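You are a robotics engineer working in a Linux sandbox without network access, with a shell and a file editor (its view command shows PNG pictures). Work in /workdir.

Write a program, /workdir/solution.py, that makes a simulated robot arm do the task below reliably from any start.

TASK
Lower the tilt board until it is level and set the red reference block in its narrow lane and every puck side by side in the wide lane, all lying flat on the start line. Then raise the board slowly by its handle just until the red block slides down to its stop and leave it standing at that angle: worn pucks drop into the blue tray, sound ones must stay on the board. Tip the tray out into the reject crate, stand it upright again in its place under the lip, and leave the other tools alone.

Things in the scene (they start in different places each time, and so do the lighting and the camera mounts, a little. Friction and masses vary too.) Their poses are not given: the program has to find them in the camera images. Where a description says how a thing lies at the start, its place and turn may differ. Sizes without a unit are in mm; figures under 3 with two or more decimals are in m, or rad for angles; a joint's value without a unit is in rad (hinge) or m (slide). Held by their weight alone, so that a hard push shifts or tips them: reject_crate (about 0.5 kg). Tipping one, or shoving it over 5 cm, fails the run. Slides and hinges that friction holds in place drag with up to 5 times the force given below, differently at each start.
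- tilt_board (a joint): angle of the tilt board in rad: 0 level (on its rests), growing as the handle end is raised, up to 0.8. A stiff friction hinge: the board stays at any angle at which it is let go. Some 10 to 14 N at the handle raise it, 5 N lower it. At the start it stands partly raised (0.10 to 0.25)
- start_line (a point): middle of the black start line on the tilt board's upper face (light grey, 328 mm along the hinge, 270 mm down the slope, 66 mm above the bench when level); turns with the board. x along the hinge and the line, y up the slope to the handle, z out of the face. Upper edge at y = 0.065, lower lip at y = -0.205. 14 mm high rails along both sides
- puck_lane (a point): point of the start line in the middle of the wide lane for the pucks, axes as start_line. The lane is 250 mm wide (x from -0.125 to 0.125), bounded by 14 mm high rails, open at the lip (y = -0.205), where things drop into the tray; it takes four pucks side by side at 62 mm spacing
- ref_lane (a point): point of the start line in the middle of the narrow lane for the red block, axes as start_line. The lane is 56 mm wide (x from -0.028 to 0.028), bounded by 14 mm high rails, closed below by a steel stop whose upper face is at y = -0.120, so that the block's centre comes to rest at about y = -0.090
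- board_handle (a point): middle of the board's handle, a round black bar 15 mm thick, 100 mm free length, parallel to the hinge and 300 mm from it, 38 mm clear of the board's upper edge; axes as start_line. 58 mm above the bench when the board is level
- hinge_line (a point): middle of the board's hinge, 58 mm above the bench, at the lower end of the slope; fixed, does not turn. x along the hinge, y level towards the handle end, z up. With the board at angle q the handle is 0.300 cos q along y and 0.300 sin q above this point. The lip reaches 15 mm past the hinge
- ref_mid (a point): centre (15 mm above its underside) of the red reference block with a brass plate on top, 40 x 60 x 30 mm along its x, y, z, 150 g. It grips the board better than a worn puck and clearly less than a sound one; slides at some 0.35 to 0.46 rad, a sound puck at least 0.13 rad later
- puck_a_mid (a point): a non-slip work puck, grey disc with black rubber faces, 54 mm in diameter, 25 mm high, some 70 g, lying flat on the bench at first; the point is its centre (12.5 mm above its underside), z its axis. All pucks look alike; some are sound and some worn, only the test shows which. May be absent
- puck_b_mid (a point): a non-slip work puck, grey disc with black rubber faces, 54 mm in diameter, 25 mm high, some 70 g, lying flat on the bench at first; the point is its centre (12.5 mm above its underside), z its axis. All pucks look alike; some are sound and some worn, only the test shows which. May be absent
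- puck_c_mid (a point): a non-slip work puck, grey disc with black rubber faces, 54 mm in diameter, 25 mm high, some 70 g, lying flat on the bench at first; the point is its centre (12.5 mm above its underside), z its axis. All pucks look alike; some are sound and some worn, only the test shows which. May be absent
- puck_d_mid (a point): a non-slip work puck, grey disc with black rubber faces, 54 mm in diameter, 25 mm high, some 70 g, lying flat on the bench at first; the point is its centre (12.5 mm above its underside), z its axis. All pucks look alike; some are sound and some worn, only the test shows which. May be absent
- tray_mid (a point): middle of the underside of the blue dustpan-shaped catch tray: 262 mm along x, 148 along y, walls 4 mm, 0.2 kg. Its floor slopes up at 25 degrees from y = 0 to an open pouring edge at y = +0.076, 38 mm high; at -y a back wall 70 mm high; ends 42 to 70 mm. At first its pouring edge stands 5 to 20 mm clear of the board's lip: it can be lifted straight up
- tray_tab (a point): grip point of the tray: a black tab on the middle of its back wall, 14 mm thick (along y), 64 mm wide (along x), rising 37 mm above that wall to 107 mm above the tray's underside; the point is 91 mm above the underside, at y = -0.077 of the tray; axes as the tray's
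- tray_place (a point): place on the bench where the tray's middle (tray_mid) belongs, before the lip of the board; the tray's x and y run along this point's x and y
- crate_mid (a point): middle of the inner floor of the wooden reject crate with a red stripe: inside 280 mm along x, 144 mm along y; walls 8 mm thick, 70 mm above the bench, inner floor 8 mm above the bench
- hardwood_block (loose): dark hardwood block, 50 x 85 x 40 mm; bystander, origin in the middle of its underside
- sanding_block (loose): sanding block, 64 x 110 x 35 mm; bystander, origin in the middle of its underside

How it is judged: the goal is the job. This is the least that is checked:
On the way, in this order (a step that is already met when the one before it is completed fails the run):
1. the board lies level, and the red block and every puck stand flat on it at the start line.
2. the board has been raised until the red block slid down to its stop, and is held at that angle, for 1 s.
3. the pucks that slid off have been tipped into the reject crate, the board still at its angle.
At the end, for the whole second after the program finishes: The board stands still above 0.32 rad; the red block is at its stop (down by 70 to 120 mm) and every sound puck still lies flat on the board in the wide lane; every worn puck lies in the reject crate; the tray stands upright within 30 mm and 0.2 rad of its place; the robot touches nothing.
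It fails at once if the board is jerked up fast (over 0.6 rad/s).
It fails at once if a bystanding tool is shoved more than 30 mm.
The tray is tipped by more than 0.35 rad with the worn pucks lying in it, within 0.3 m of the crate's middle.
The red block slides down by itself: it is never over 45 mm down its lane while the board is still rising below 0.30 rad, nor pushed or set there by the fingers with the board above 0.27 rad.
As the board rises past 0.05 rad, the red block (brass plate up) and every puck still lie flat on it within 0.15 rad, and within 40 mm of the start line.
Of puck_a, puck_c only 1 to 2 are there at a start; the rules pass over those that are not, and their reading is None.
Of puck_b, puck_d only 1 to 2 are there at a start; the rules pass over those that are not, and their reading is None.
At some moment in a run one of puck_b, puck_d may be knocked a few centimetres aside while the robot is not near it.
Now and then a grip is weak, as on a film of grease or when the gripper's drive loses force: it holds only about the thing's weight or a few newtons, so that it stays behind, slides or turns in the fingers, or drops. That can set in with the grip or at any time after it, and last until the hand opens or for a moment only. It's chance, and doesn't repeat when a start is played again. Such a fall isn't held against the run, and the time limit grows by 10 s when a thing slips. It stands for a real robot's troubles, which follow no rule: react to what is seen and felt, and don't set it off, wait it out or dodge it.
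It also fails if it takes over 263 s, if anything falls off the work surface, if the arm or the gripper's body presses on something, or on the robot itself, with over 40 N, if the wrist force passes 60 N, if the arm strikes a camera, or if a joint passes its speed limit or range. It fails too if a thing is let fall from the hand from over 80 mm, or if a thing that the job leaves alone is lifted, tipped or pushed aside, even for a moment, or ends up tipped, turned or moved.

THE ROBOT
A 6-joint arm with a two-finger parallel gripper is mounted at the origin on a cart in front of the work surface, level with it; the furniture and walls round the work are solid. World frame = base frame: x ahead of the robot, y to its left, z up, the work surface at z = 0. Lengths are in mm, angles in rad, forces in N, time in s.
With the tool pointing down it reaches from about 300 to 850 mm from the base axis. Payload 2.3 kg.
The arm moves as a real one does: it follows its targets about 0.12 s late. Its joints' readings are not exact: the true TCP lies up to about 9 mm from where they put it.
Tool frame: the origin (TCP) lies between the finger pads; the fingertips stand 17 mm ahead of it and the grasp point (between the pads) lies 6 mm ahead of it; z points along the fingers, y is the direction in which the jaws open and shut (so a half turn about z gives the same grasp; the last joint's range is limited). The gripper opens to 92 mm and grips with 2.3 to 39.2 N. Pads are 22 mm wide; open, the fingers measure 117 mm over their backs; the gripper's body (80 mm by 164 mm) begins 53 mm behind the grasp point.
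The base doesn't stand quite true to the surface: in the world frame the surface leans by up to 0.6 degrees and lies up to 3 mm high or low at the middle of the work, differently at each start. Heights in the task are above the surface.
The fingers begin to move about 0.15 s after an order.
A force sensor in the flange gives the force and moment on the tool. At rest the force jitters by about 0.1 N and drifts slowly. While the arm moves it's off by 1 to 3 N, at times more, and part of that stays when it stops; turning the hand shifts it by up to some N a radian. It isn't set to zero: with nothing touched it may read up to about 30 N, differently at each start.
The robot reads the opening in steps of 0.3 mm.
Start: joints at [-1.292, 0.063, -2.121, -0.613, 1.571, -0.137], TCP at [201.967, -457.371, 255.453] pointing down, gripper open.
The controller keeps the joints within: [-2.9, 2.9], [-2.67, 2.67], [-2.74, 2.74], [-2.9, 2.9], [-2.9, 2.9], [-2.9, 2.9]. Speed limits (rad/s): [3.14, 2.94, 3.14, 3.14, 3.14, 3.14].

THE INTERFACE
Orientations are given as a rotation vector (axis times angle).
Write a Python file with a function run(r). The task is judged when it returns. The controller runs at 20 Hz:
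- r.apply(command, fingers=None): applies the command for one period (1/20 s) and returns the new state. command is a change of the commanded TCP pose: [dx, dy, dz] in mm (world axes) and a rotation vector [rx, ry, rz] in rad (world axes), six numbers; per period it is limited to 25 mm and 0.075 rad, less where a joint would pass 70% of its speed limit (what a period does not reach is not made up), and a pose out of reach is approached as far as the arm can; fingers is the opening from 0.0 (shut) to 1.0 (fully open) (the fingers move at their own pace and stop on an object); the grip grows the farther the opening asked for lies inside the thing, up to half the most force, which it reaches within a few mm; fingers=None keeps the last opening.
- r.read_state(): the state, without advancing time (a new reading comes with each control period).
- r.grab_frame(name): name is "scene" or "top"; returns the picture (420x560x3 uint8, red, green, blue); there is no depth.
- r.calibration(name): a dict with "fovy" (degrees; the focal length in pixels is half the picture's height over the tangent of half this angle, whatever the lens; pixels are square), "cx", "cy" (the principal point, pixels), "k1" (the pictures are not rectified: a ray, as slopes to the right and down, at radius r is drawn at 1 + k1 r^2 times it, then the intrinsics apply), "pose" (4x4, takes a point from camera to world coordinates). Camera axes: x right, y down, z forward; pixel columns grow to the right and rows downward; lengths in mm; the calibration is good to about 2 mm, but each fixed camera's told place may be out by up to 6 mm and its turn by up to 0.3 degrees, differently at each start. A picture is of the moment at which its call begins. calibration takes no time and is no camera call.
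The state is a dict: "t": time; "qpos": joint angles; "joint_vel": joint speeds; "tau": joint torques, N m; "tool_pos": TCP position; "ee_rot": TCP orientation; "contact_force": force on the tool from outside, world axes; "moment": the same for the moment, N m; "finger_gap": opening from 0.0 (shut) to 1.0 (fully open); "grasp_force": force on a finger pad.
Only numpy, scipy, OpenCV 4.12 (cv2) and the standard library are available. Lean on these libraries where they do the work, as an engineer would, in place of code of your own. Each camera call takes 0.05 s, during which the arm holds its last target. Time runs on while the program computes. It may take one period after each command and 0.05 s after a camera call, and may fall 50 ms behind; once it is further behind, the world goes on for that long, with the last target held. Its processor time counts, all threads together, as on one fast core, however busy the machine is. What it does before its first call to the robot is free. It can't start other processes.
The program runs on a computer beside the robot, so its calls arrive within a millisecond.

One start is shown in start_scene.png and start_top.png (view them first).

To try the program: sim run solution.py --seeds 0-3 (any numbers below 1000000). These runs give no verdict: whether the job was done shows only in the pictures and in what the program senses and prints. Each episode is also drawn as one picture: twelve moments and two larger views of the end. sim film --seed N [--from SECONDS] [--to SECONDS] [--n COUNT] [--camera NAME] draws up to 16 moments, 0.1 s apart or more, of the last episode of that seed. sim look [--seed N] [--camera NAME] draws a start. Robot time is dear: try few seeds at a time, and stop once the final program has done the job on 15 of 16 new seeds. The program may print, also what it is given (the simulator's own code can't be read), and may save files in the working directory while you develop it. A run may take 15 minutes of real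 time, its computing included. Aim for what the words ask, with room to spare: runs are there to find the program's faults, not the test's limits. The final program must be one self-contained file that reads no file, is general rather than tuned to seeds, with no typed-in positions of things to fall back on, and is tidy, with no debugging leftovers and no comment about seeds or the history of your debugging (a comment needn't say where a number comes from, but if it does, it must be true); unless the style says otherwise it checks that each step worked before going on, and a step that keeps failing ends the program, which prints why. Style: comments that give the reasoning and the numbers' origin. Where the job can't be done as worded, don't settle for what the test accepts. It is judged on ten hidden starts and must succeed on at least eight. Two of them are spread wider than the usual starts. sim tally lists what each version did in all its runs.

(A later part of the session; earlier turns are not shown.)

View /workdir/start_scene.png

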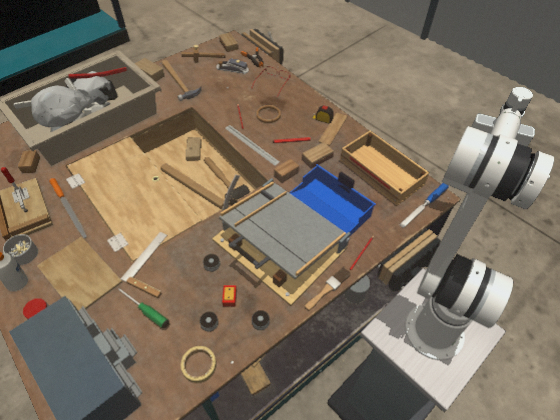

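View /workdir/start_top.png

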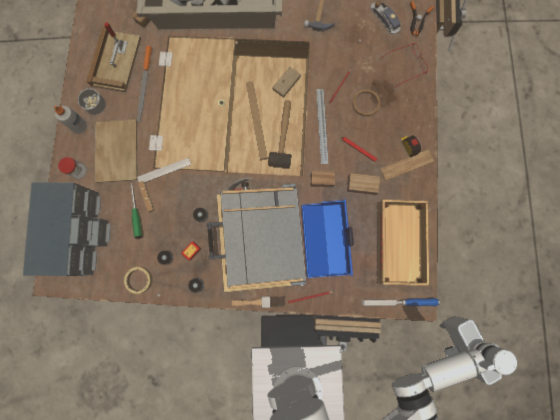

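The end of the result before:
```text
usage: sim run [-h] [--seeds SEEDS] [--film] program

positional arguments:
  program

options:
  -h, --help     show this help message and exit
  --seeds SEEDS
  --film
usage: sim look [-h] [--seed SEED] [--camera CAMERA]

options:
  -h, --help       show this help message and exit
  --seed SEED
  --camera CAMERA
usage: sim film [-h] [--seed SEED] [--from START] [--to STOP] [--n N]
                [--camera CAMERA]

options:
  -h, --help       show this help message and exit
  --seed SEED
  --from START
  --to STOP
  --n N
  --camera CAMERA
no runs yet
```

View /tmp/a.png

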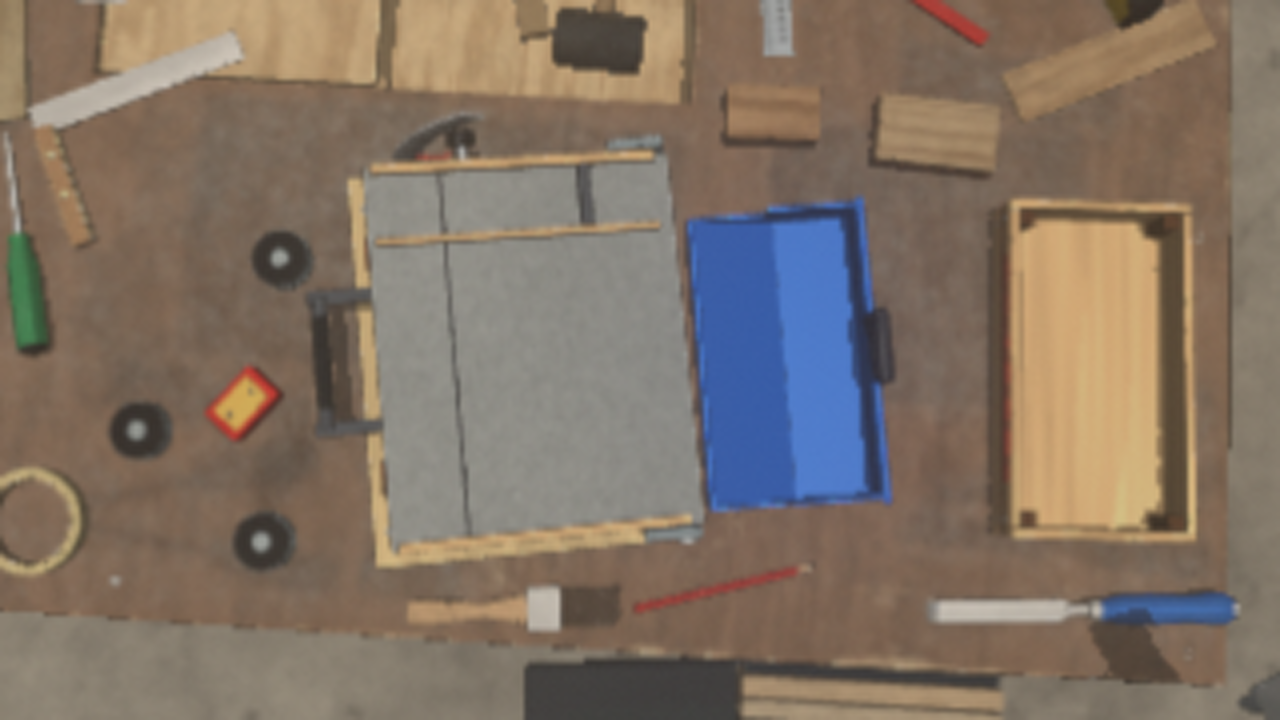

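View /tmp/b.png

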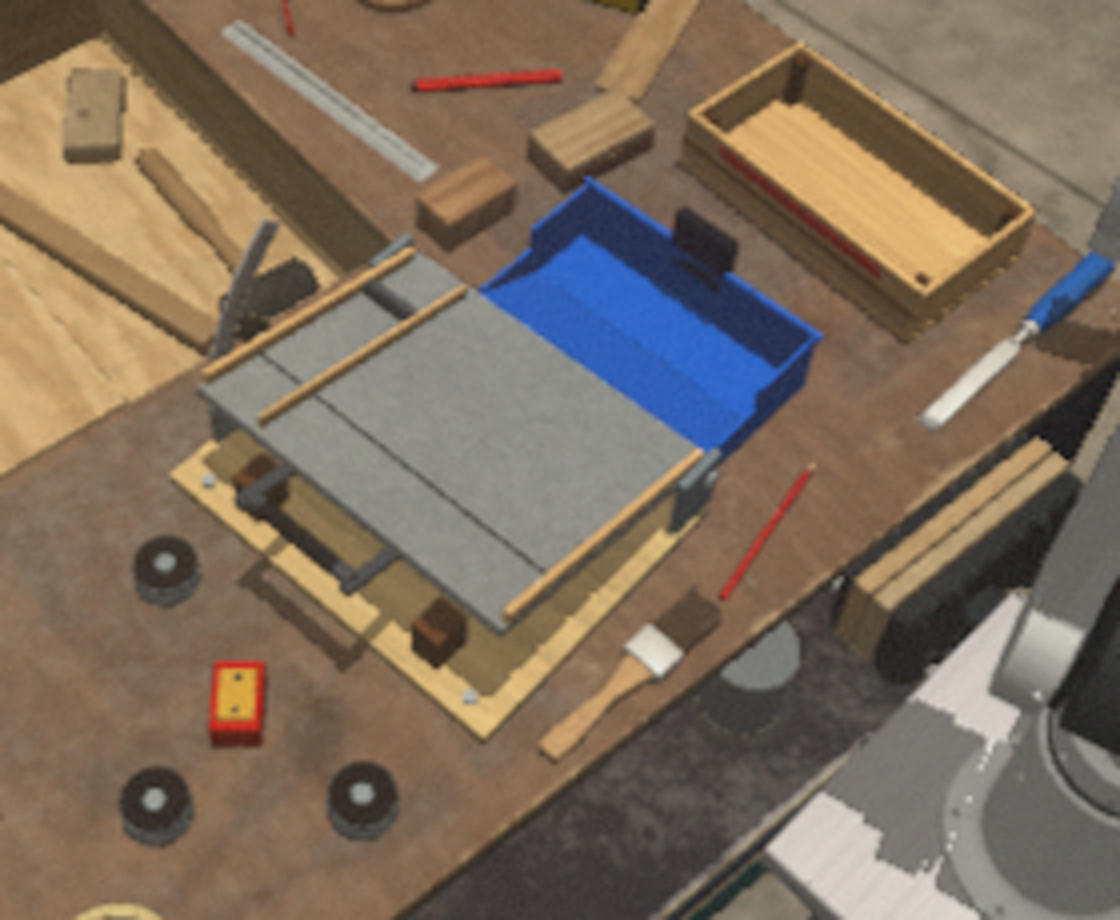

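```bash
cd /workdir; mkdir -p dev data; cat > dev/grab.py <<'E'
import numpy as np, pickle, os, time
def run(r):
    d={}
    for n in ("top","scene"):
        d[n]=[r.grab_frame(n) for _ in range(3)]
        d["cal_"+n]=r.calibration(n)
    d["state"]=r.read_state()
    k=int(d["top"][0].astype(np.int64).sum())
    print("key",k, d["cal_top"], d["cal_scene"], d["state"])
    pickle.dump(d,open("/workdir/data/k%d.pkl"%k,"wb"))
E
time sim run dev/grab.py --seeds 0-1; ls data pics
```

```text
seed 0: ran (1.6 s)
  peaks (forces smoothed over 0.04 s; joint_speed as a share of its limit): {'wrist_N': 0.01, 'joint_speed': 0.0}
  printed:
    key 91482719 {'fovy': 57.52769656939778, 'cx': 280.46520422560576, 'cy': 215.2473058806327, 'k1': -0.03761010495367048, 'pose': array([[ 2.63415772e-03, -9.90198333e-01,  1.39643556e-01,
             4.25000179e+02],
           [-9.99990428e-01, -2.12046507e-03,  3.82725520e-03,
             5.11517401e+01],
           [-3.49363243e-03, -1.39652301e-01, -9.90194440e-01,
             1.40664794e+03],
           [ 0.00000000e+00,  0.00000000e+00,  0.00000000e+00,
             1.00000000e+00]])} {'fovy': 51.11924978432385, 'cx': 282.0846313097738, 'cy': 205.8024487756315, 'k1': 0.004468522801998837, 'pose': array([[-7.28855357e-01, -5.27931987e-01,  4.35956059e-01,
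            -5.88543345e+01],
           [-6.84351774e-01,  5.81086030e-01, -4.40456212e-01,
             6.65868040e+02],
           [-2.07970519e-02, -6.19376172e-01, -7.84818858e-01,
             1.23910579e+03],
           [ 0.00000000e+00,  0.00000000e+00,  0.00000000e+00,
             1.00000000e+00]])} {'t': 0.3, 'qpos': array([-1.29199784,  0.06342067, -2.12153616, -0.6125637 ,  1.57080014,
           -0.13700056]), 'joint_vel': array([-0.00016834,  0.00036991,  0.00013582, -0.00071612, -0.00011064,
            0.00053979]), 'tau': array([-5.27392706e-02, -1.84096008e+01,  1.36416888e+01, -3.69552715e+00,
           -3.79097406e-03,  5.99723941e-04]), 'tool_pos': array([ 201.8431038 , -456.93379805,  254.91388003]), 'ee_rot': array([-2.63124371e+00,  1.71451637e+00,  1.89023066e-03]), 'contact_force': array([  4.88781486,   9.07317539, -15.23323671]), 'moment': array([ 0.28957041, -0.02770497,  0.07620524]), 'grasp_force': 0.0, 'finger_gap': 0.9989980396427794}
seed 1: ran (1.6 s)
  peaks (forces smoothed over 0.04 s; joint_speed as a share of its limit): {'wrist_N': 0.01, 'joint_speed': 0.0}
  printed:
    key 87878379 {'fovy': 57.52769656939778, 'cx': 280.46520422560576, 'cy': 215.2473058806327, 'k1': -0.03761010495367048, 'pose': array([[-1.91534818e-02, -9.94054922e-01,  1.07181881e-01,
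             4.36125062e+02],
           [-9.99803317e-01,  1.84911907e-02, -7.16964022e-03,
             4.90569256e+01],
           [ 5.14509556e-03, -1.07298123e-01, -9.94213579e-01,
             1.40063569e+03],
           [ 0.00000000e+00,  0.00000000e+00,  0.00000000e+00,
             1.00000000e+00]])} {'fovy': 51.11924978432385, 'cx': 282.0846313097738, 'cy': 205.8024487756315, 'k1': 0.004468522801998837, 'pose': array([[-6.94291312e-01, -5.64373043e-01,  4.46590017e-01,
            -3.26468216e+01],
           [-7.19691979e-01,  5.42950149e-01, -4.32722302e-01,
             6.91817513e+02],
           [ 1.74068615e-03, -6.21842588e-01, -7.83140323e-01,
             1.24026392e+03],
           [ 0.00000000e+00,  0.00000000e+00,  0.00000000e+00,
             1.00000000e+00]])} {'t': 0.3, 'qpos': array([-1.29200573,  0.06391793, -2.12153284, -0.61256824,  1.57079621,
           -0.1370003 ]), 'joint_vel': array([ 2.78992241e-04, -1.23651425e-04, -1.32172908e-04, -3.05930397e-04,
           -9.04900702e-05, -1.87481441e-04]), 'tau': array([ 1.20619937e-01, -1.57224550e+01,  1.36014252e+01, -3.68727473e+00,
           -2.05803963e-04,  3.97655318e-03]), 'tool_pos': array([ 201.83629932, -456.9271295 ,  254.67033954]), 'ee_rot': array([-2.63097018e+00,  1.71435342e+00,  2.47454974e-03]), 'contact_force': array([ 1.10071852, -9.08609064, -3.9293133 ]), 'moment': array([0.02008779, 0.00116174, 0.00091139]), 'grasp_force': 0.0, 'finger_gap': 0.9989980396427794}
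2 run
data:
k87878379.pkl
k91482719.pkl

pics:

real	0m30.873s
user	0m0.093s
sys	0m0.014s
```

```bash
cd /workdir; sed -i 's/print("key",k.*/print("key",k)/' dev/grab.py; time sim run dev/grab.py --seeds 0-23 > /tmp/g.txt; python3 - <<'E'
import re,os,pickle,cv2,numpy as np
t=open('/tmp/g.txt').read()
for s,k in re.findall(r'seed (\d+):.*?key (\d+)',t,re.S):
    os.rename(f'data/k{k}.pkl',f'data/s{s}.pkl')
for g in range(2):
    ims=[]
    for s in range(12*g,12*g+12):
        d=pickle.load(open(f'data/s{s}.pkl','rb'))
        im=cv2.resize(d['top'][0][120:360,100:480,::-1],None,fx=1.6,fy=1.6,interpolation=cv2.INTER_CUBIC)
        cv2.putText(im,str(s),(5,20),0,.7,(0,255,255),2);ims.append(im)
    cv2.imwrite(f'/tmp/m{g}.png',np.vstack([np.hstack(ims[i:i+3]) for i in range(0,12,3)]))
E
ls data
```

View /tmp/m0.png

View /tmp/m1.png

```text
s0.pkl
s1.pkl
s10.pkl
s11.pkl
s12.pkl
s13.pkl
s14.pkl
s15.pkl
s16.pkl
s17.pkl
s18.pkl
s19.pkl
s2.pkl
s20.pkl
s21.pkl
s22.pkl
s23.pkl
s3.pkl
s4.pkl
s5.pkl
s6.pkl
s7.pkl
s8.pkl
s9.pkl

real	2m53.694s
user	0m0.092s
sys	0m0.017s
```

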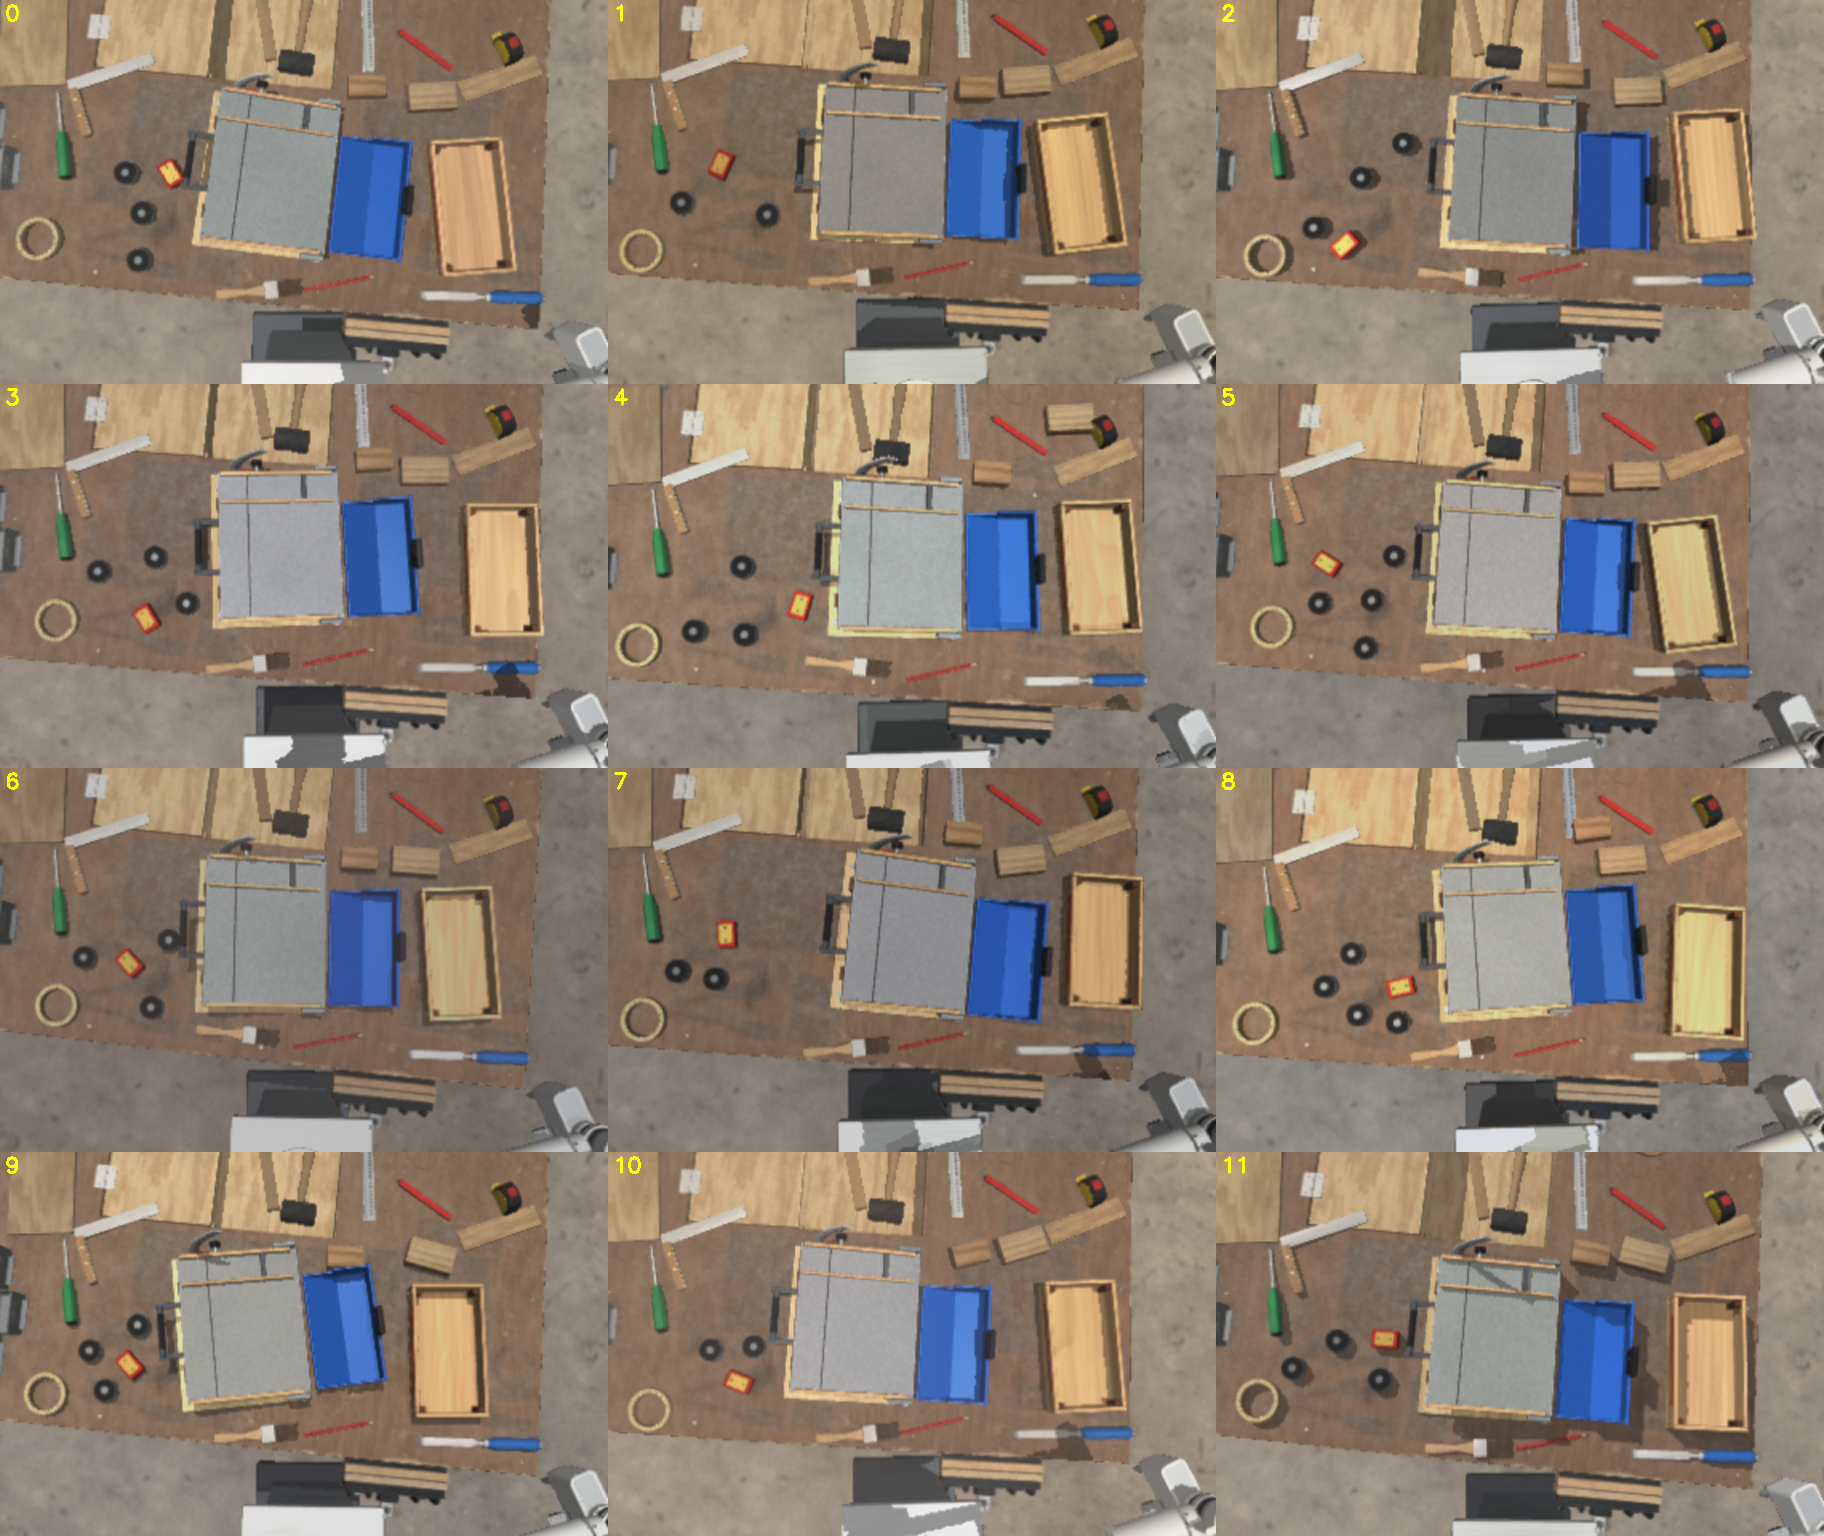

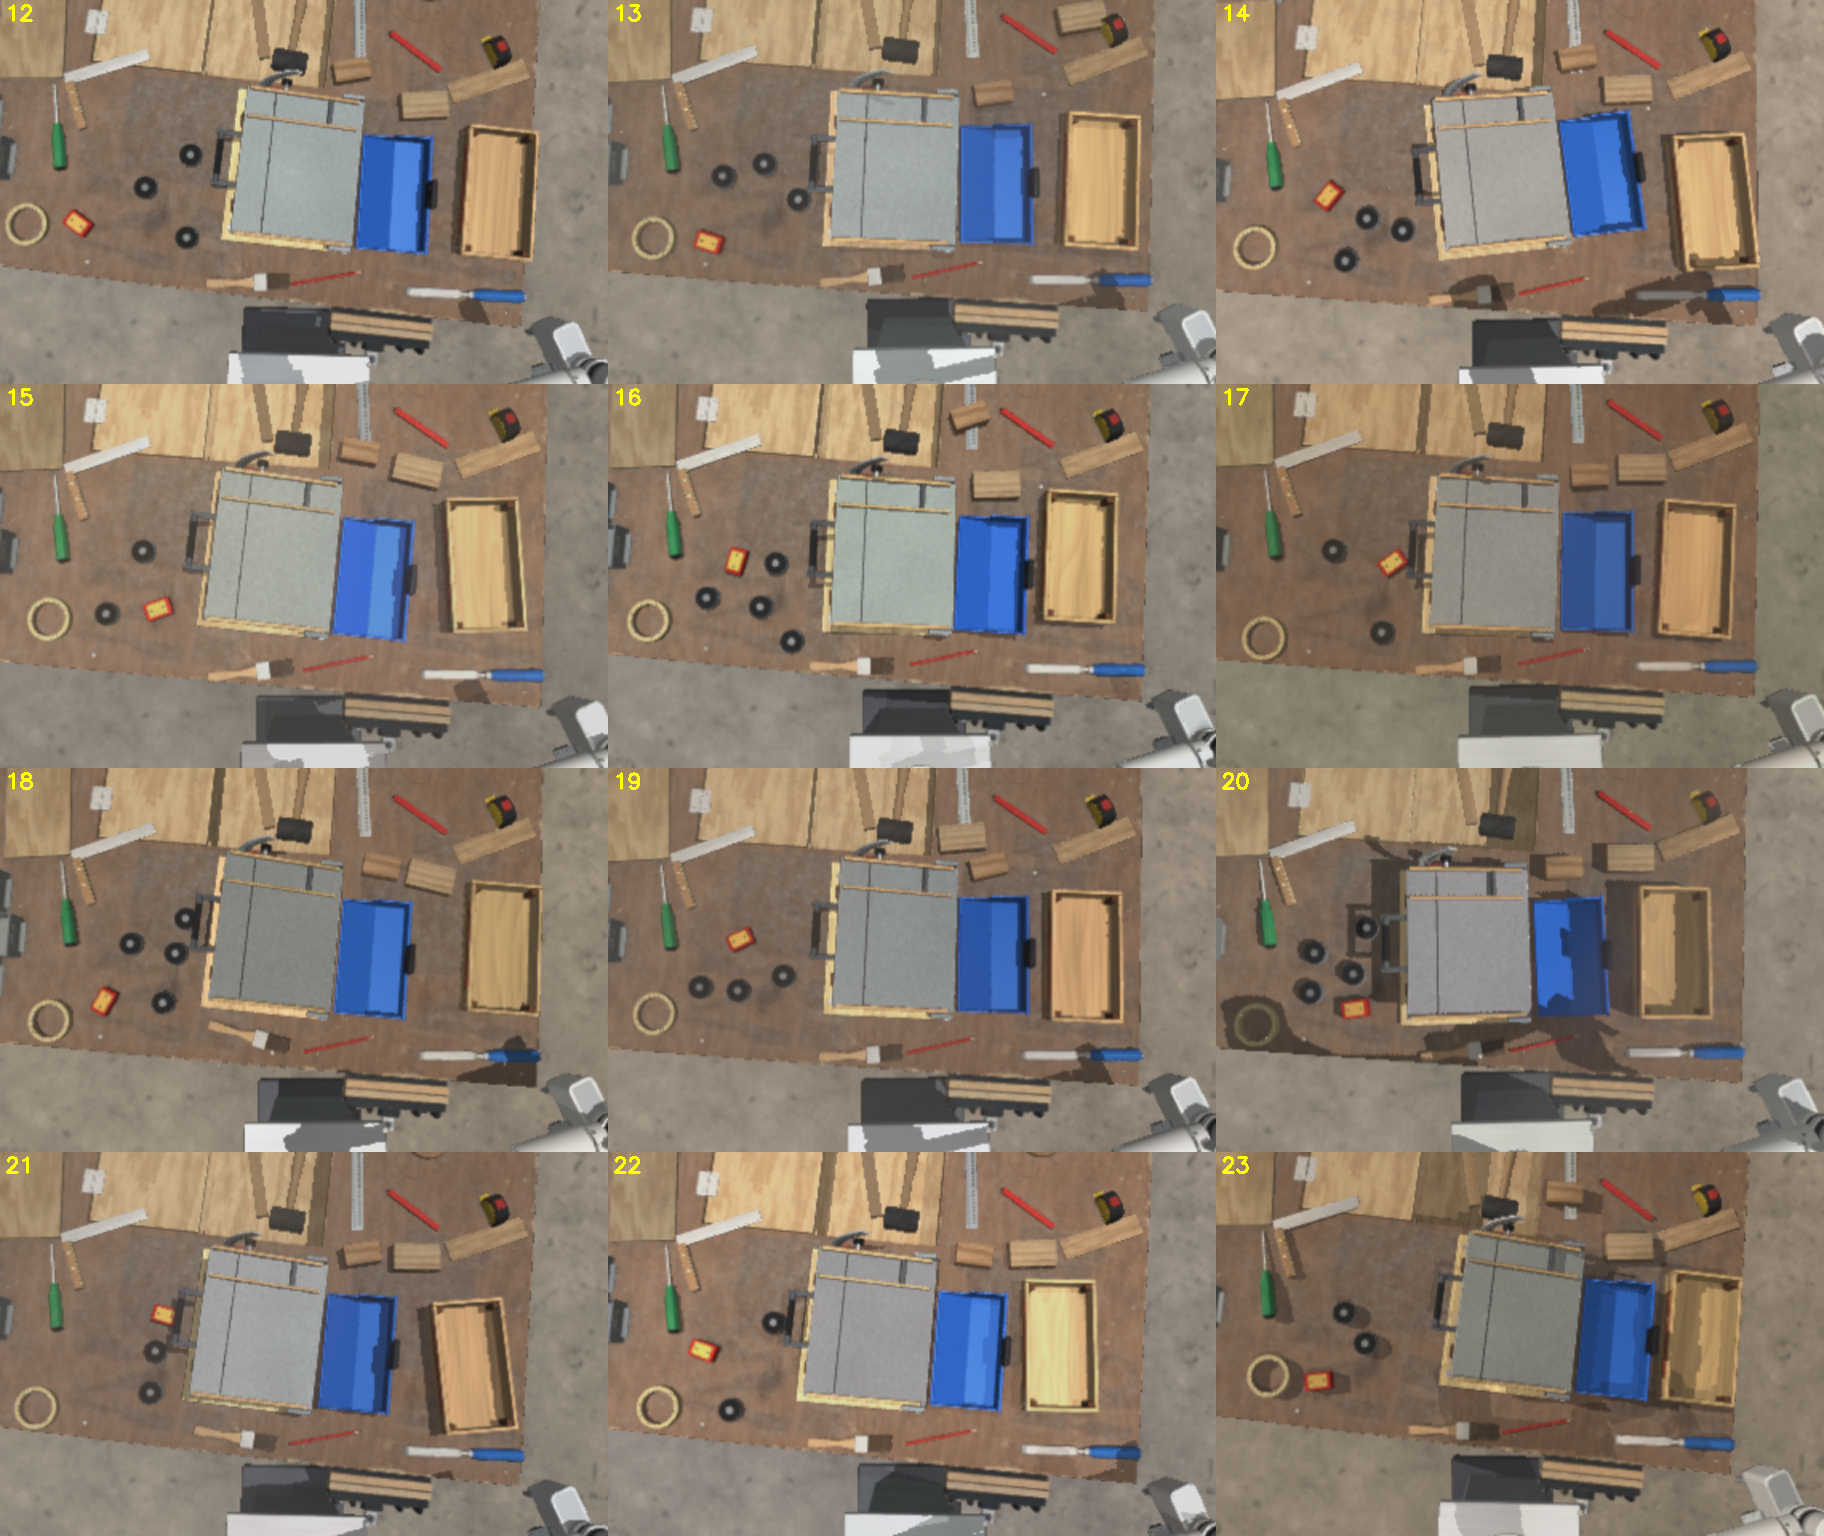

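```bash
cd /workdir; python3 - <<'E'
import pickle,cv2,numpy as np
ims=[]
for s in (3,18,20,23):
    d=pickle.load(open(f'data/s{s}.pkl','rb'))
    a=np.mean(d['top'],0).astype(np.uint8)[160:310,170:450,::-1]
    b=np.mean(d['scene'],0).astype(np.uint8)[160:310,150:430,::-1]
    ims.append(np.hstack([cv2.resize(x,None,fx=3.3,fy=3.3,interpolation=cv2.INTER_CUBIC) for x in (a,b)]))
    print(np.std(np.array(d['top'],float),0,ddof=1).mean())
cv2.imwrite('/tmp/a.png',np.vstack(ims))
E
sim look --seed 3; ls pics
```

View /tmp/a.png

```text
0.40289262877305215
0.40627492104834284
0.4117666711153499
0.4205158744192058
picture: /workdir/pics/look_1.png
look_1.png
```

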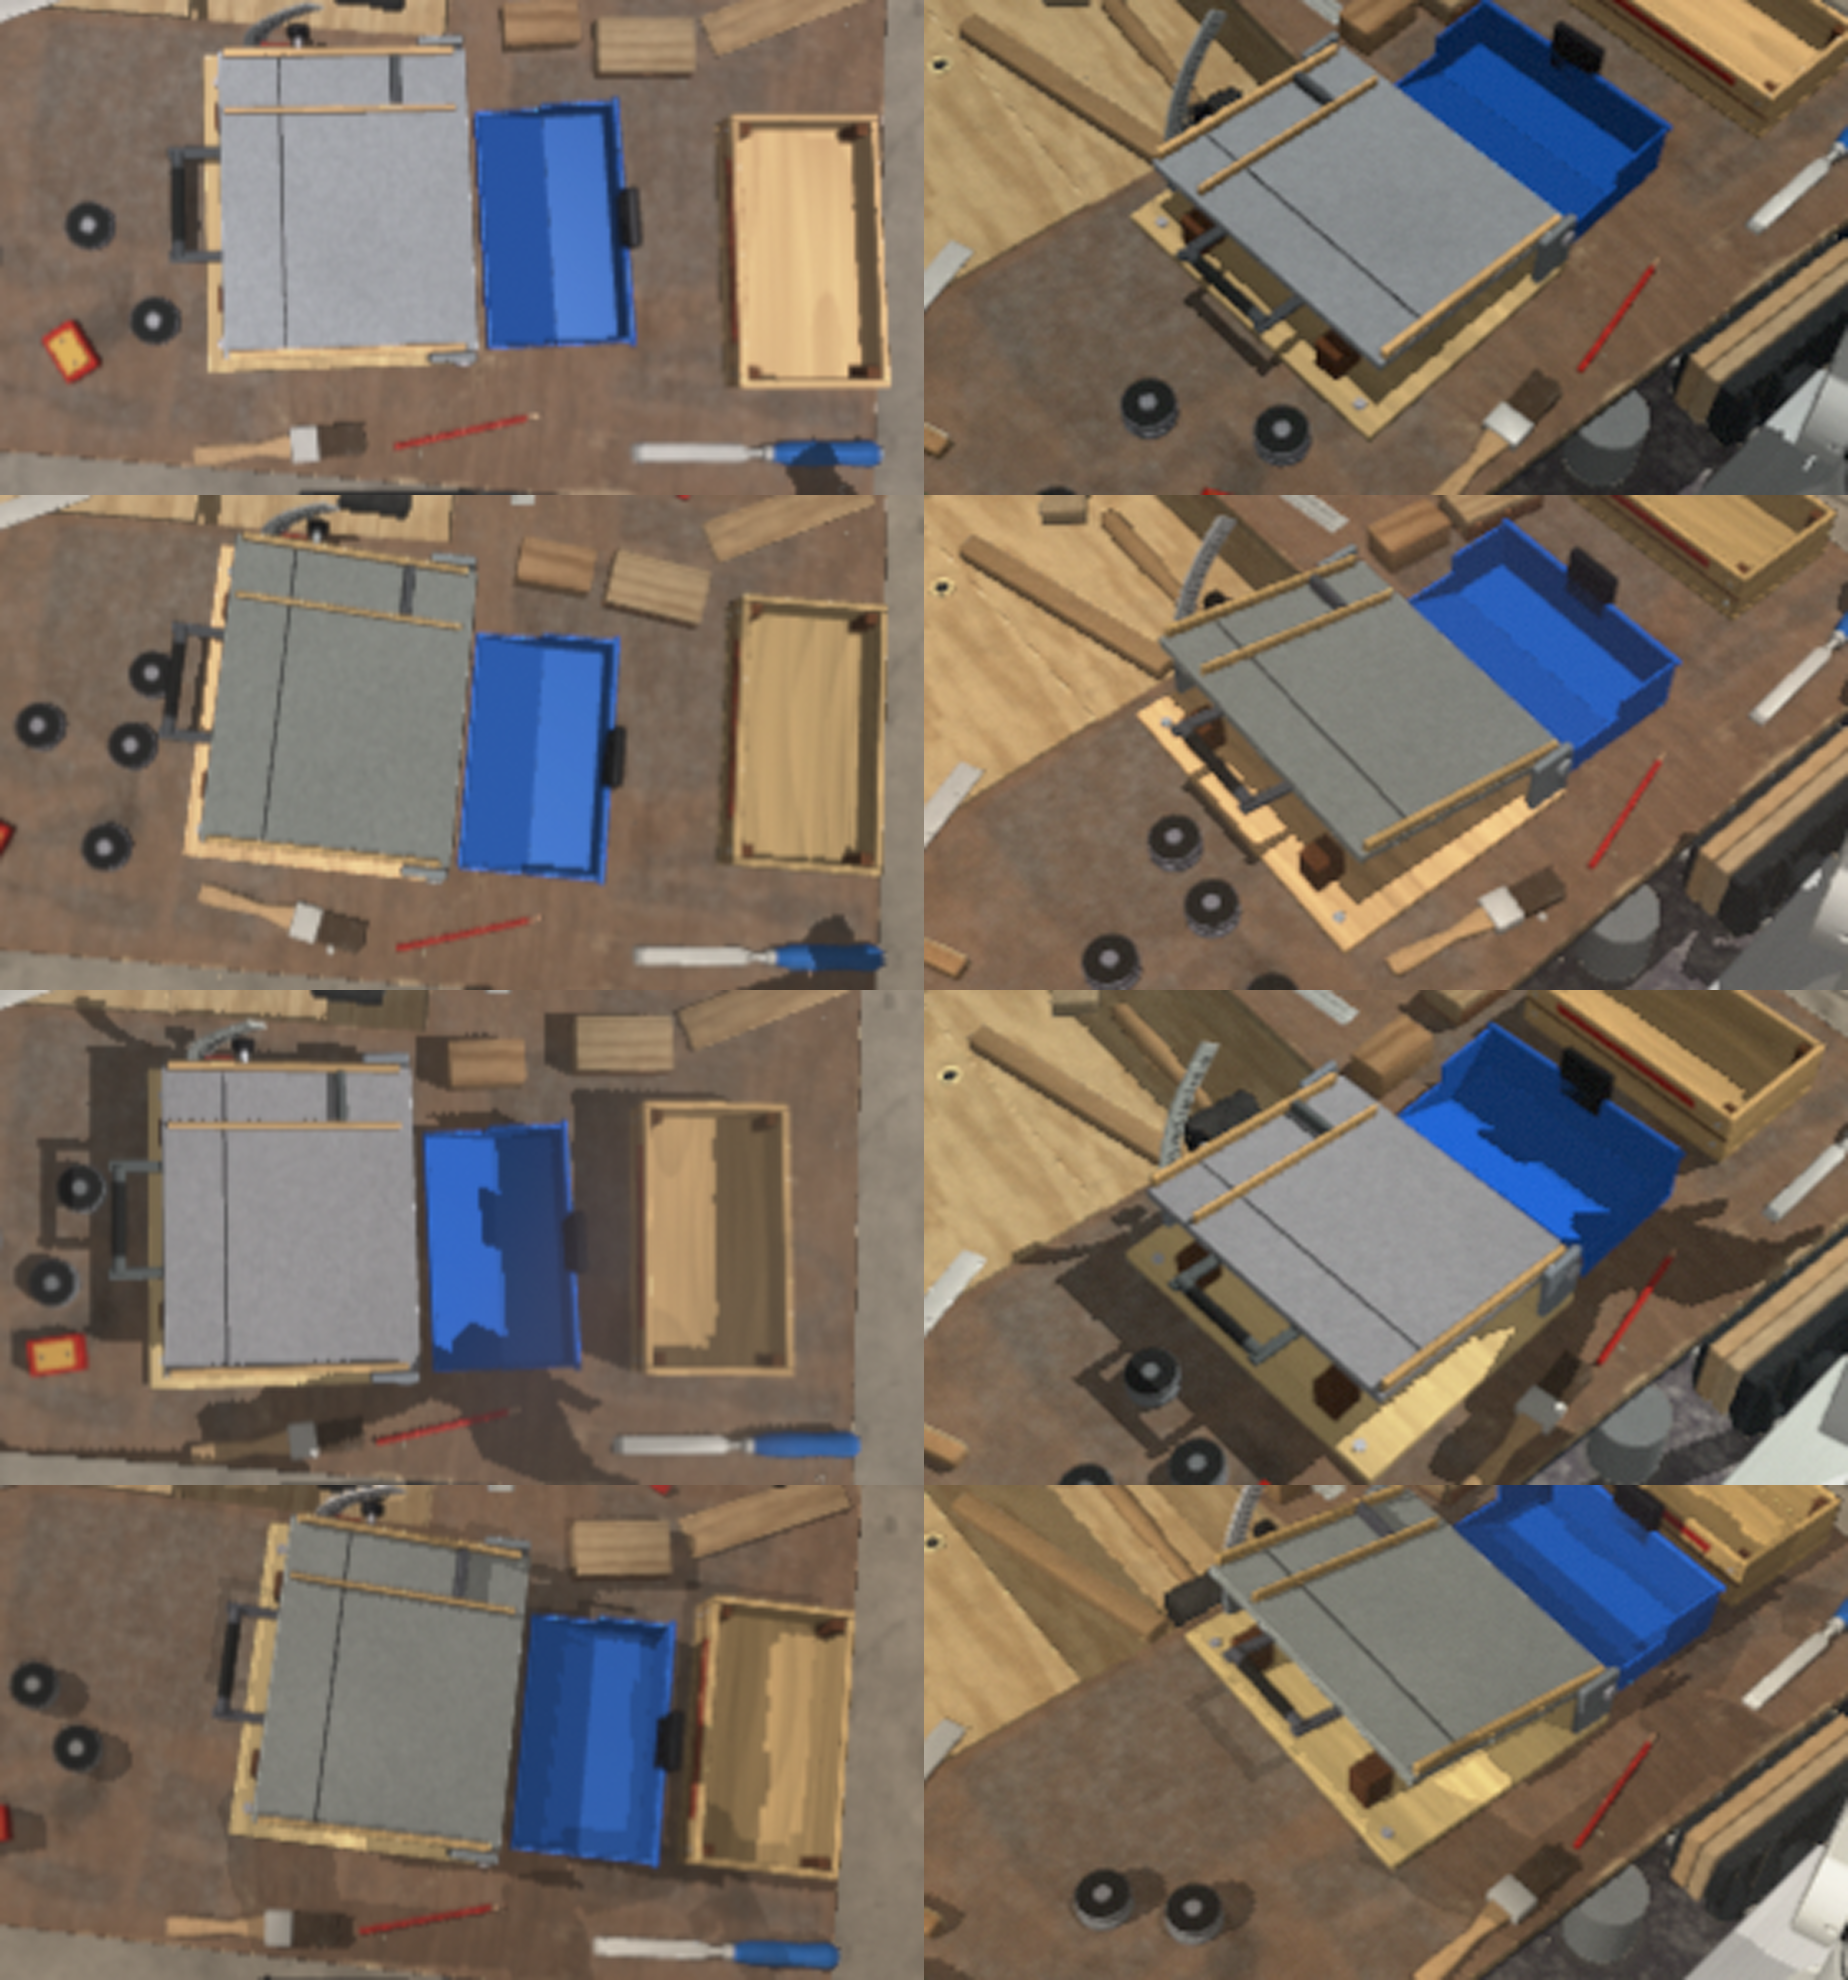

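```bash
cd /workdir; cat > dev/p0.py <<'E'
import numpy as np, cv2, pickle, time
from scipy.optimize import minimize
from scipy.ndimage import map_coordinates
from scipy.spatial.transform import Rotation as Rot
class Cam:
    def __init__(s,c):
        s.f=210/np.tan(np.radians(c['fovy'])/2); s.c=np.array([c['cx'],c['cy']]); s.k1=c['k1']
        T=np.array(c['pose']); s.R=T[:3,:3]; s.o=T[:3,3]; s.shift=np.zeros(2)
    def project(s,p):
        q=(p-s.o)@s.R; u=q[...,:2]/q[...,2:]
        return s.c+s.shift+s.f*u*(1+s.k1*(u*u).sum(-1,keepdims=True))
def chans(im):
    f=im.astype(np.float32)+4
    tot=f.sum(2)
    warm=(f[...,0]-f[...,2])/tot
    return dict(lum=np.log(tot),warm=warm,grey=np.clip(1-np.abs(warm)/0.09,0,1)*(tot>150),blue=np.clip(-warm/0.15-0.5,0,1))
def bframe(x,y,yaw,q):
    R=Rot.from_euler('ZX',[yaw,q]).as_matrix()
    return R,np.array([x,y,58])+R@[0,190,8]
def seg(a,b,n): return np.linspace(a,b,n)
def feat(ch,a,b,offs,ws,step=8):
    a=np.array(a,float);b=np.array(b,float);n=max(int(np.linalg.norm(b-a)/step),2)
    p=seg(a,b,n)
    return [(ch,p+o,np.full(n,w)) for o,w in zip(np.array(offs,float),ws)]
def model(xm=97,xo=156):
    m=[]
    m+=feat('lum',(-150,0,0),(85,0,0),[(0,0,0),(0,7,0),(0,-7,0)],[-2,1,1])
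    m+=feat('lum',(106,0,0),(148,0,0),[(0,0,0),(0,7,0),(0,-7,0)],[-2,1,1])
    m+=feat('warm',(xm,-180,9),(xm,55,9),[(0,0,0),(10,0,0),(-10,0,0)],[4,-2,-2])
    m+=feat('warm',(xo+4,-180,9),(xo+4,55,9),[(0,0,0),(-10,0,0)],[2,-2])
    m+=feat('warm',(-xo-4,-180,9),(-xo-4,55,9),[(0,0,0),(10,0,0)],[2,-2])
    m+=feat('warm',(-150,65,0),(150,65,0),[(0,3,0),(0,-3,0)],[2,-2])
    m+=feat('lum',(-45,110,-8),(45,110,-8),[(0,0,0),(0,12,0),(0,-12,0)],[-.6,.3,.3])
    m+=feat('lum',(108,-125,7),(148,-125,7),[(0,0,0),(0,12,0),(0,-12,0)],[-2,1,1])
    out={}
    for ch,p,w in m:
        P,W=out.get(ch,(np.zeros((0,3)),np.zeros(0))); out[ch]=(np.vstack([P,p]),np.r_[W,w])
    return out
def score(cam,C,m,R,t):
    s=0
    for ch,(P,W) in m.items():
        uv=cam.project(P@R.T+t); s+=W@map_coordinates(C[ch],uv[:,::-1].T,order=1,mode='nearest')
    return s
def ortho(cam,img,R,t,xs,ys):
    X,Y=np.meshgrid(xs,ys); uv=cam.project(np.stack([X,Y,0*X],-1)@R.T+t).astype(np.float32)
    return cv2.remap(img,uv[...,0],uv[...,1],cv2.INTER_LINEAR)
def coarse(cam,C):
    xs=np.arange(100,1000,6.);ys=np.arange(-650,650,6.)
    g=ortho(cam,C['grey'].astype(np.float32),np.eye(3),np.array([0,0,85]),xs,ys)
    b=ortho(cam,C['blue'].astype(np.float32),np.eye(3),np.array([0,0,40]),xs,ys)
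    k=np.arange(-60,61)*6.;X,Y=np.meshgrid(k,k);best=(-1e9,)
    for yaw in np.arange(-np.pi,np.pi,.07):
        u=X*np.cos(yaw)+Y*np.sin(yaw);v=-X*np.sin(yaw)+Y*np.cos(yaw)
        ins=(abs(u)<156)&(v>-15)&(v<250); ring=(abs(u)<190)&(v>-45)&(v<280)&~ins
        s=cv2.filter2D(g,-1,(ins*1.-ring).astype(np.float32))+cv2.filter2D(b,-1,(((abs(u+31)<110)&(v<-45)&(v>-160))*.5).astype(np.float32))
        _,mx,_,(i,j)=cv2.minMaxLoc(s)
        if mx>best[0]:best=(mx,xs[i],ys[j],yaw)
    return best
def nm(f,x0,st):
    x0=np.array(x0,float);st=np.array(st,float)
    r=minimize(lambda d:-f(x0+d*st),0*x0,method='Nelder-Mead',options=dict(initial_simplex=np.vstack([0*x0,np.eye(len(x0))]),xatol=.02,fatol=1e9))
    return x0+r.x*st,-r.fun
if __name__=='__main__':
    acc={'top':[], 'scene':[]}
    for s in range(24):
        d=pickle.load(open(f'data/s{s}.pkl','rb'));t0=time.time()
        T,S=Cam(d['cal_top']),Cam(d['cal_scene']);CT,CS=chans(d['top'][0]),chans(d['scene'][0])
        c=coarse(T,CT);m=model()
        p=np.r_[c[1:],.175,0,0]
        def f(p):
            R,t=bframe(*p[:4]);S.shift=p[4:]
            return score(T,BT,m,R,t)+score(S,BS,m,R,t)
        for sg in (2.5,1.2,.5):
            BT={k:cv2.GaussianBlur(v.astype(np.float32),(0,0),sg) for k,v in CT.items()};BS={k:cv2.GaussianBlur(v.astype(np.float32),(0,0),sg) for k,v in CS.items()}
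            p,sc=nm(f,p,np.array([3,3,.015,.02,1,1])*sg)
        R,t=bframe(*p[:4]);S.shift=p[4:]
        print(s,np.round(c,2),np.round(p,3),round(score(T,BT,m,R,t),1),round(score(S,BS,m,R,t),1),round(time.time()-t0,2))
        for n,cam in (('top',T),('scene',S)):
            acc[n].append(ortho(cam,d[n][0],R,t,np.arange(-250,250,.5),np.arange(200,-300,-.5)).astype(float))
    im=np.hstack([np.mean(acc[n],0) for n in acc]).astype(np.uint8)[...,::-1].copy()
    for k in range(0,2000,100): cv2.line(im,(k,0),(k,12),(0,255,255));cv2.line(im,(0,k),(12,k),(0,255,255))
    cv2.imwrite('/tmp/a.png',im)
E
python3 dev/p0.py
```

View /tmp/a.png

```text
0 [ 2.28062e+03  5.56000e+02 -2.00000e+01 -1.30000e-01] [ 5.57655e+02 -2.35380e+01 -1.17000e-01  2.21000e-01  2.94200e+00
  1.72800e+00] 65.9 58.5 1.83
1 [ 1.82614e+03  5.56000e+02 -5.00000e+01 -6.00000e-02] [ 5.58111e+02 -4.99240e+01 -5.00000e-02  1.07000e-01 -6.88000e-01
 -1.05700e+00] 62.5 60.3 1.59
2 [ 2.22423e+03  5.50000e+02 -9.20000e+01 -6.00000e-02] [ 5.4684e+02 -9.2080e+01 -8.0000e-02  1.2400e-01  2.8000e-02  3.4660e+00] 63.3 68.4 1.88
3 [ 2.10449e+03  5.80000e+02 -5.00000e+01  1.00000e-02] [ 5.77063e+02 -5.48960e+01  2.10000e-02  1.01000e-01 -1.70600e+00
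  2.32000e-01] 64.4 74.3 1.97
4 [ 2.21141e+03  5.68000e+02 -9.20000e+01 -6.00000e-02] [ 5.7102e+02 -9.1205e+01 -5.2000e-02  1.6700e-01 -4.9900e-01 -1.5090e+00] 62.5 59.5 1.83
5 [ 2.0914e+03  5.5000e+02 -6.2000e+01 -6.0000e-02] [ 5.51415e+02 -6.38610e+01 -6.20000e-02  1.17000e-01 -1.31200e+00
 -4.43000e-01] 56.6 69.2 1.76
6 [ 2.33038e+03  5.68000e+02 -3.20000e+01  1.00000e-02] [ 5.66558e+02 -3.08910e+01  1.60000e-02  2.33000e-01 -1.92600e+00
 -8.84000e-01] 55.2 58.1 1.98
7 [ 2.30625e+03  5.50000e+02 -1.22000e+02 -1.30000e-01] [ 5.49933e+02 -1.23990e+02 -1.11000e-01  2.02000e-01  1.50000e+00
  2.04800e+00] 70.9 64.4 1.66
8 [ 2.03771e+03  5.80000e+02 -8.60000e+01  8.00000e-02] [ 5.76729e+02 -8.53220e+01  4.50000e-02  1.35000e-01 -1.37600e+00
 -1.79700e+00] 61.3 62.6 1.87
9 [2.08081e+03 5.68000e+02 4.60000e+01 8.00000e-02] [5.74279e+02 4.41130e+01 1.15000e-01 1.13000e-01 1.49800e+00 2.48000e+00] 58.6 76.2 1.69
10 [ 2.29402e+03  5.56000e+02 -2.00000e+00 -6.00000e-02] [ 5.52433e+02 -3.59900e+00 -8.40000e-02  1.80000e-01 -2.11000e-01
 -1.35000e-01] 62.2 62.3 1.65
11 [ 2.34285e+03  5.38000e+02 -5.00000e+01 -6.00000e-02] [ 5.37689e+02 -5.09030e+01 -6.70000e-02  7.90000e-02 -3.00000e-01
 -3.18000e-01] 66.4 66.0 1.63
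12 [ 2.14507e+03  5.62000e+02 -9.80000e+01 -6.00000e-02] [ 5.61713e+02 -1.01981e+02 -8.00000e-02  1.43000e-01  1.17500e+00
 -1.80700e+00] 68.1 69.2 1.89
13 [ 2.22085e+03  5.50000e+02 -6.20000e+01 -6.00000e-02] [ 5.50765e+02 -6.36920e+01 -5.60000e-02  1.11000e-01  2.00500e+00
  4.32000e-01] 62.4 76.7 1.74
14 [ 1.94217e+03  5.86000e+02 -5.60000e+01  8.00000e-02] [ 5.87937e+02 -5.70790e+01  9.00000e-02  1.88000e-01 -5.66000e-01
 -5.63000e-01] 62.2 51.1 1.75
15 [ 2.1392e+03  5.5600e+02 -3.2000e+01 -1.3000e-01] [ 5.56009e+02 -3.45740e+01 -1.06000e-01  1.99000e-01  1.47600e+00
  1.29400e+00] 52.9 67.2 1.71
16 [ 2.37237e+03  5.50000e+02 -6.80000e+01 -6.00000e-02] [ 5.50876e+02 -6.64950e+01 -3.50000e-02  1.83000e-01 -2.78800e+00
  1.31000e+00] 66.8 71.4 1.75
17 [ 1.71043e+03  5.38000e+02 -5.00000e+01 -6.00000e-02] [ 5.40296e+02 -4.94250e+01 -5.30000e-02  1.63000e-01 -2.29500e+00
 -1.39900e+00] 59.0 67.2 1.91
18 [ 2.20128e+03  5.62000e+02 -3.20000e+01 -1.30000e-01] [ 5.6087e+02 -3.3052e+01 -1.1000e-01  2.4200e-01  1.7320e+00 -4.7900e-01] 61.9 56.3 1.7
19 [ 2.37229e+03  5.68000e+02 -6.80000e+01 -6.00000e-02] [ 5.6492e+02 -7.1122e+01 -5.9000e-02  2.2900e-01  2.6660e+00  8.9700e-01] 63.5 69.2 1.83
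20 [ 2.33208e+03  5.56000e+02 -1.40000e+01  1.00000e-02] [ 5.50937e+02 -1.39070e+01  5.00000e-03  1.45000e-01 -2.49000e-01
 -1.00300e+00] 59.8 67.1 2.04
21 [ 2.32454e+03  5.56000e+02 -2.00000e+01 -1.30000e-01] [ 5.60351e+02 -1.75910e+01 -9.30000e-02  1.96000e-01  1.52300e+00
 -1.10100e+00] 56.3 69.6 2.0
22 [ 2.32382e+03  5.62000e+02 -1.40000e+01 -6.00000e-02] [ 5.59545e+02 -1.70170e+01 -7.40000e-02  1.72000e-01  9.03000e-01
  2.86900e+00] 57.8 56.1 1.66
23 [ 1.96501e+03  5.62000e+02 -1.28000e+02 -1.30000e-01] [ 5.64991e+02 -1.28729e+02 -9.90000e-02  1.75000e-01  3.35000e-01
  5.15000e-01] 61.4 53.7 1.68
```

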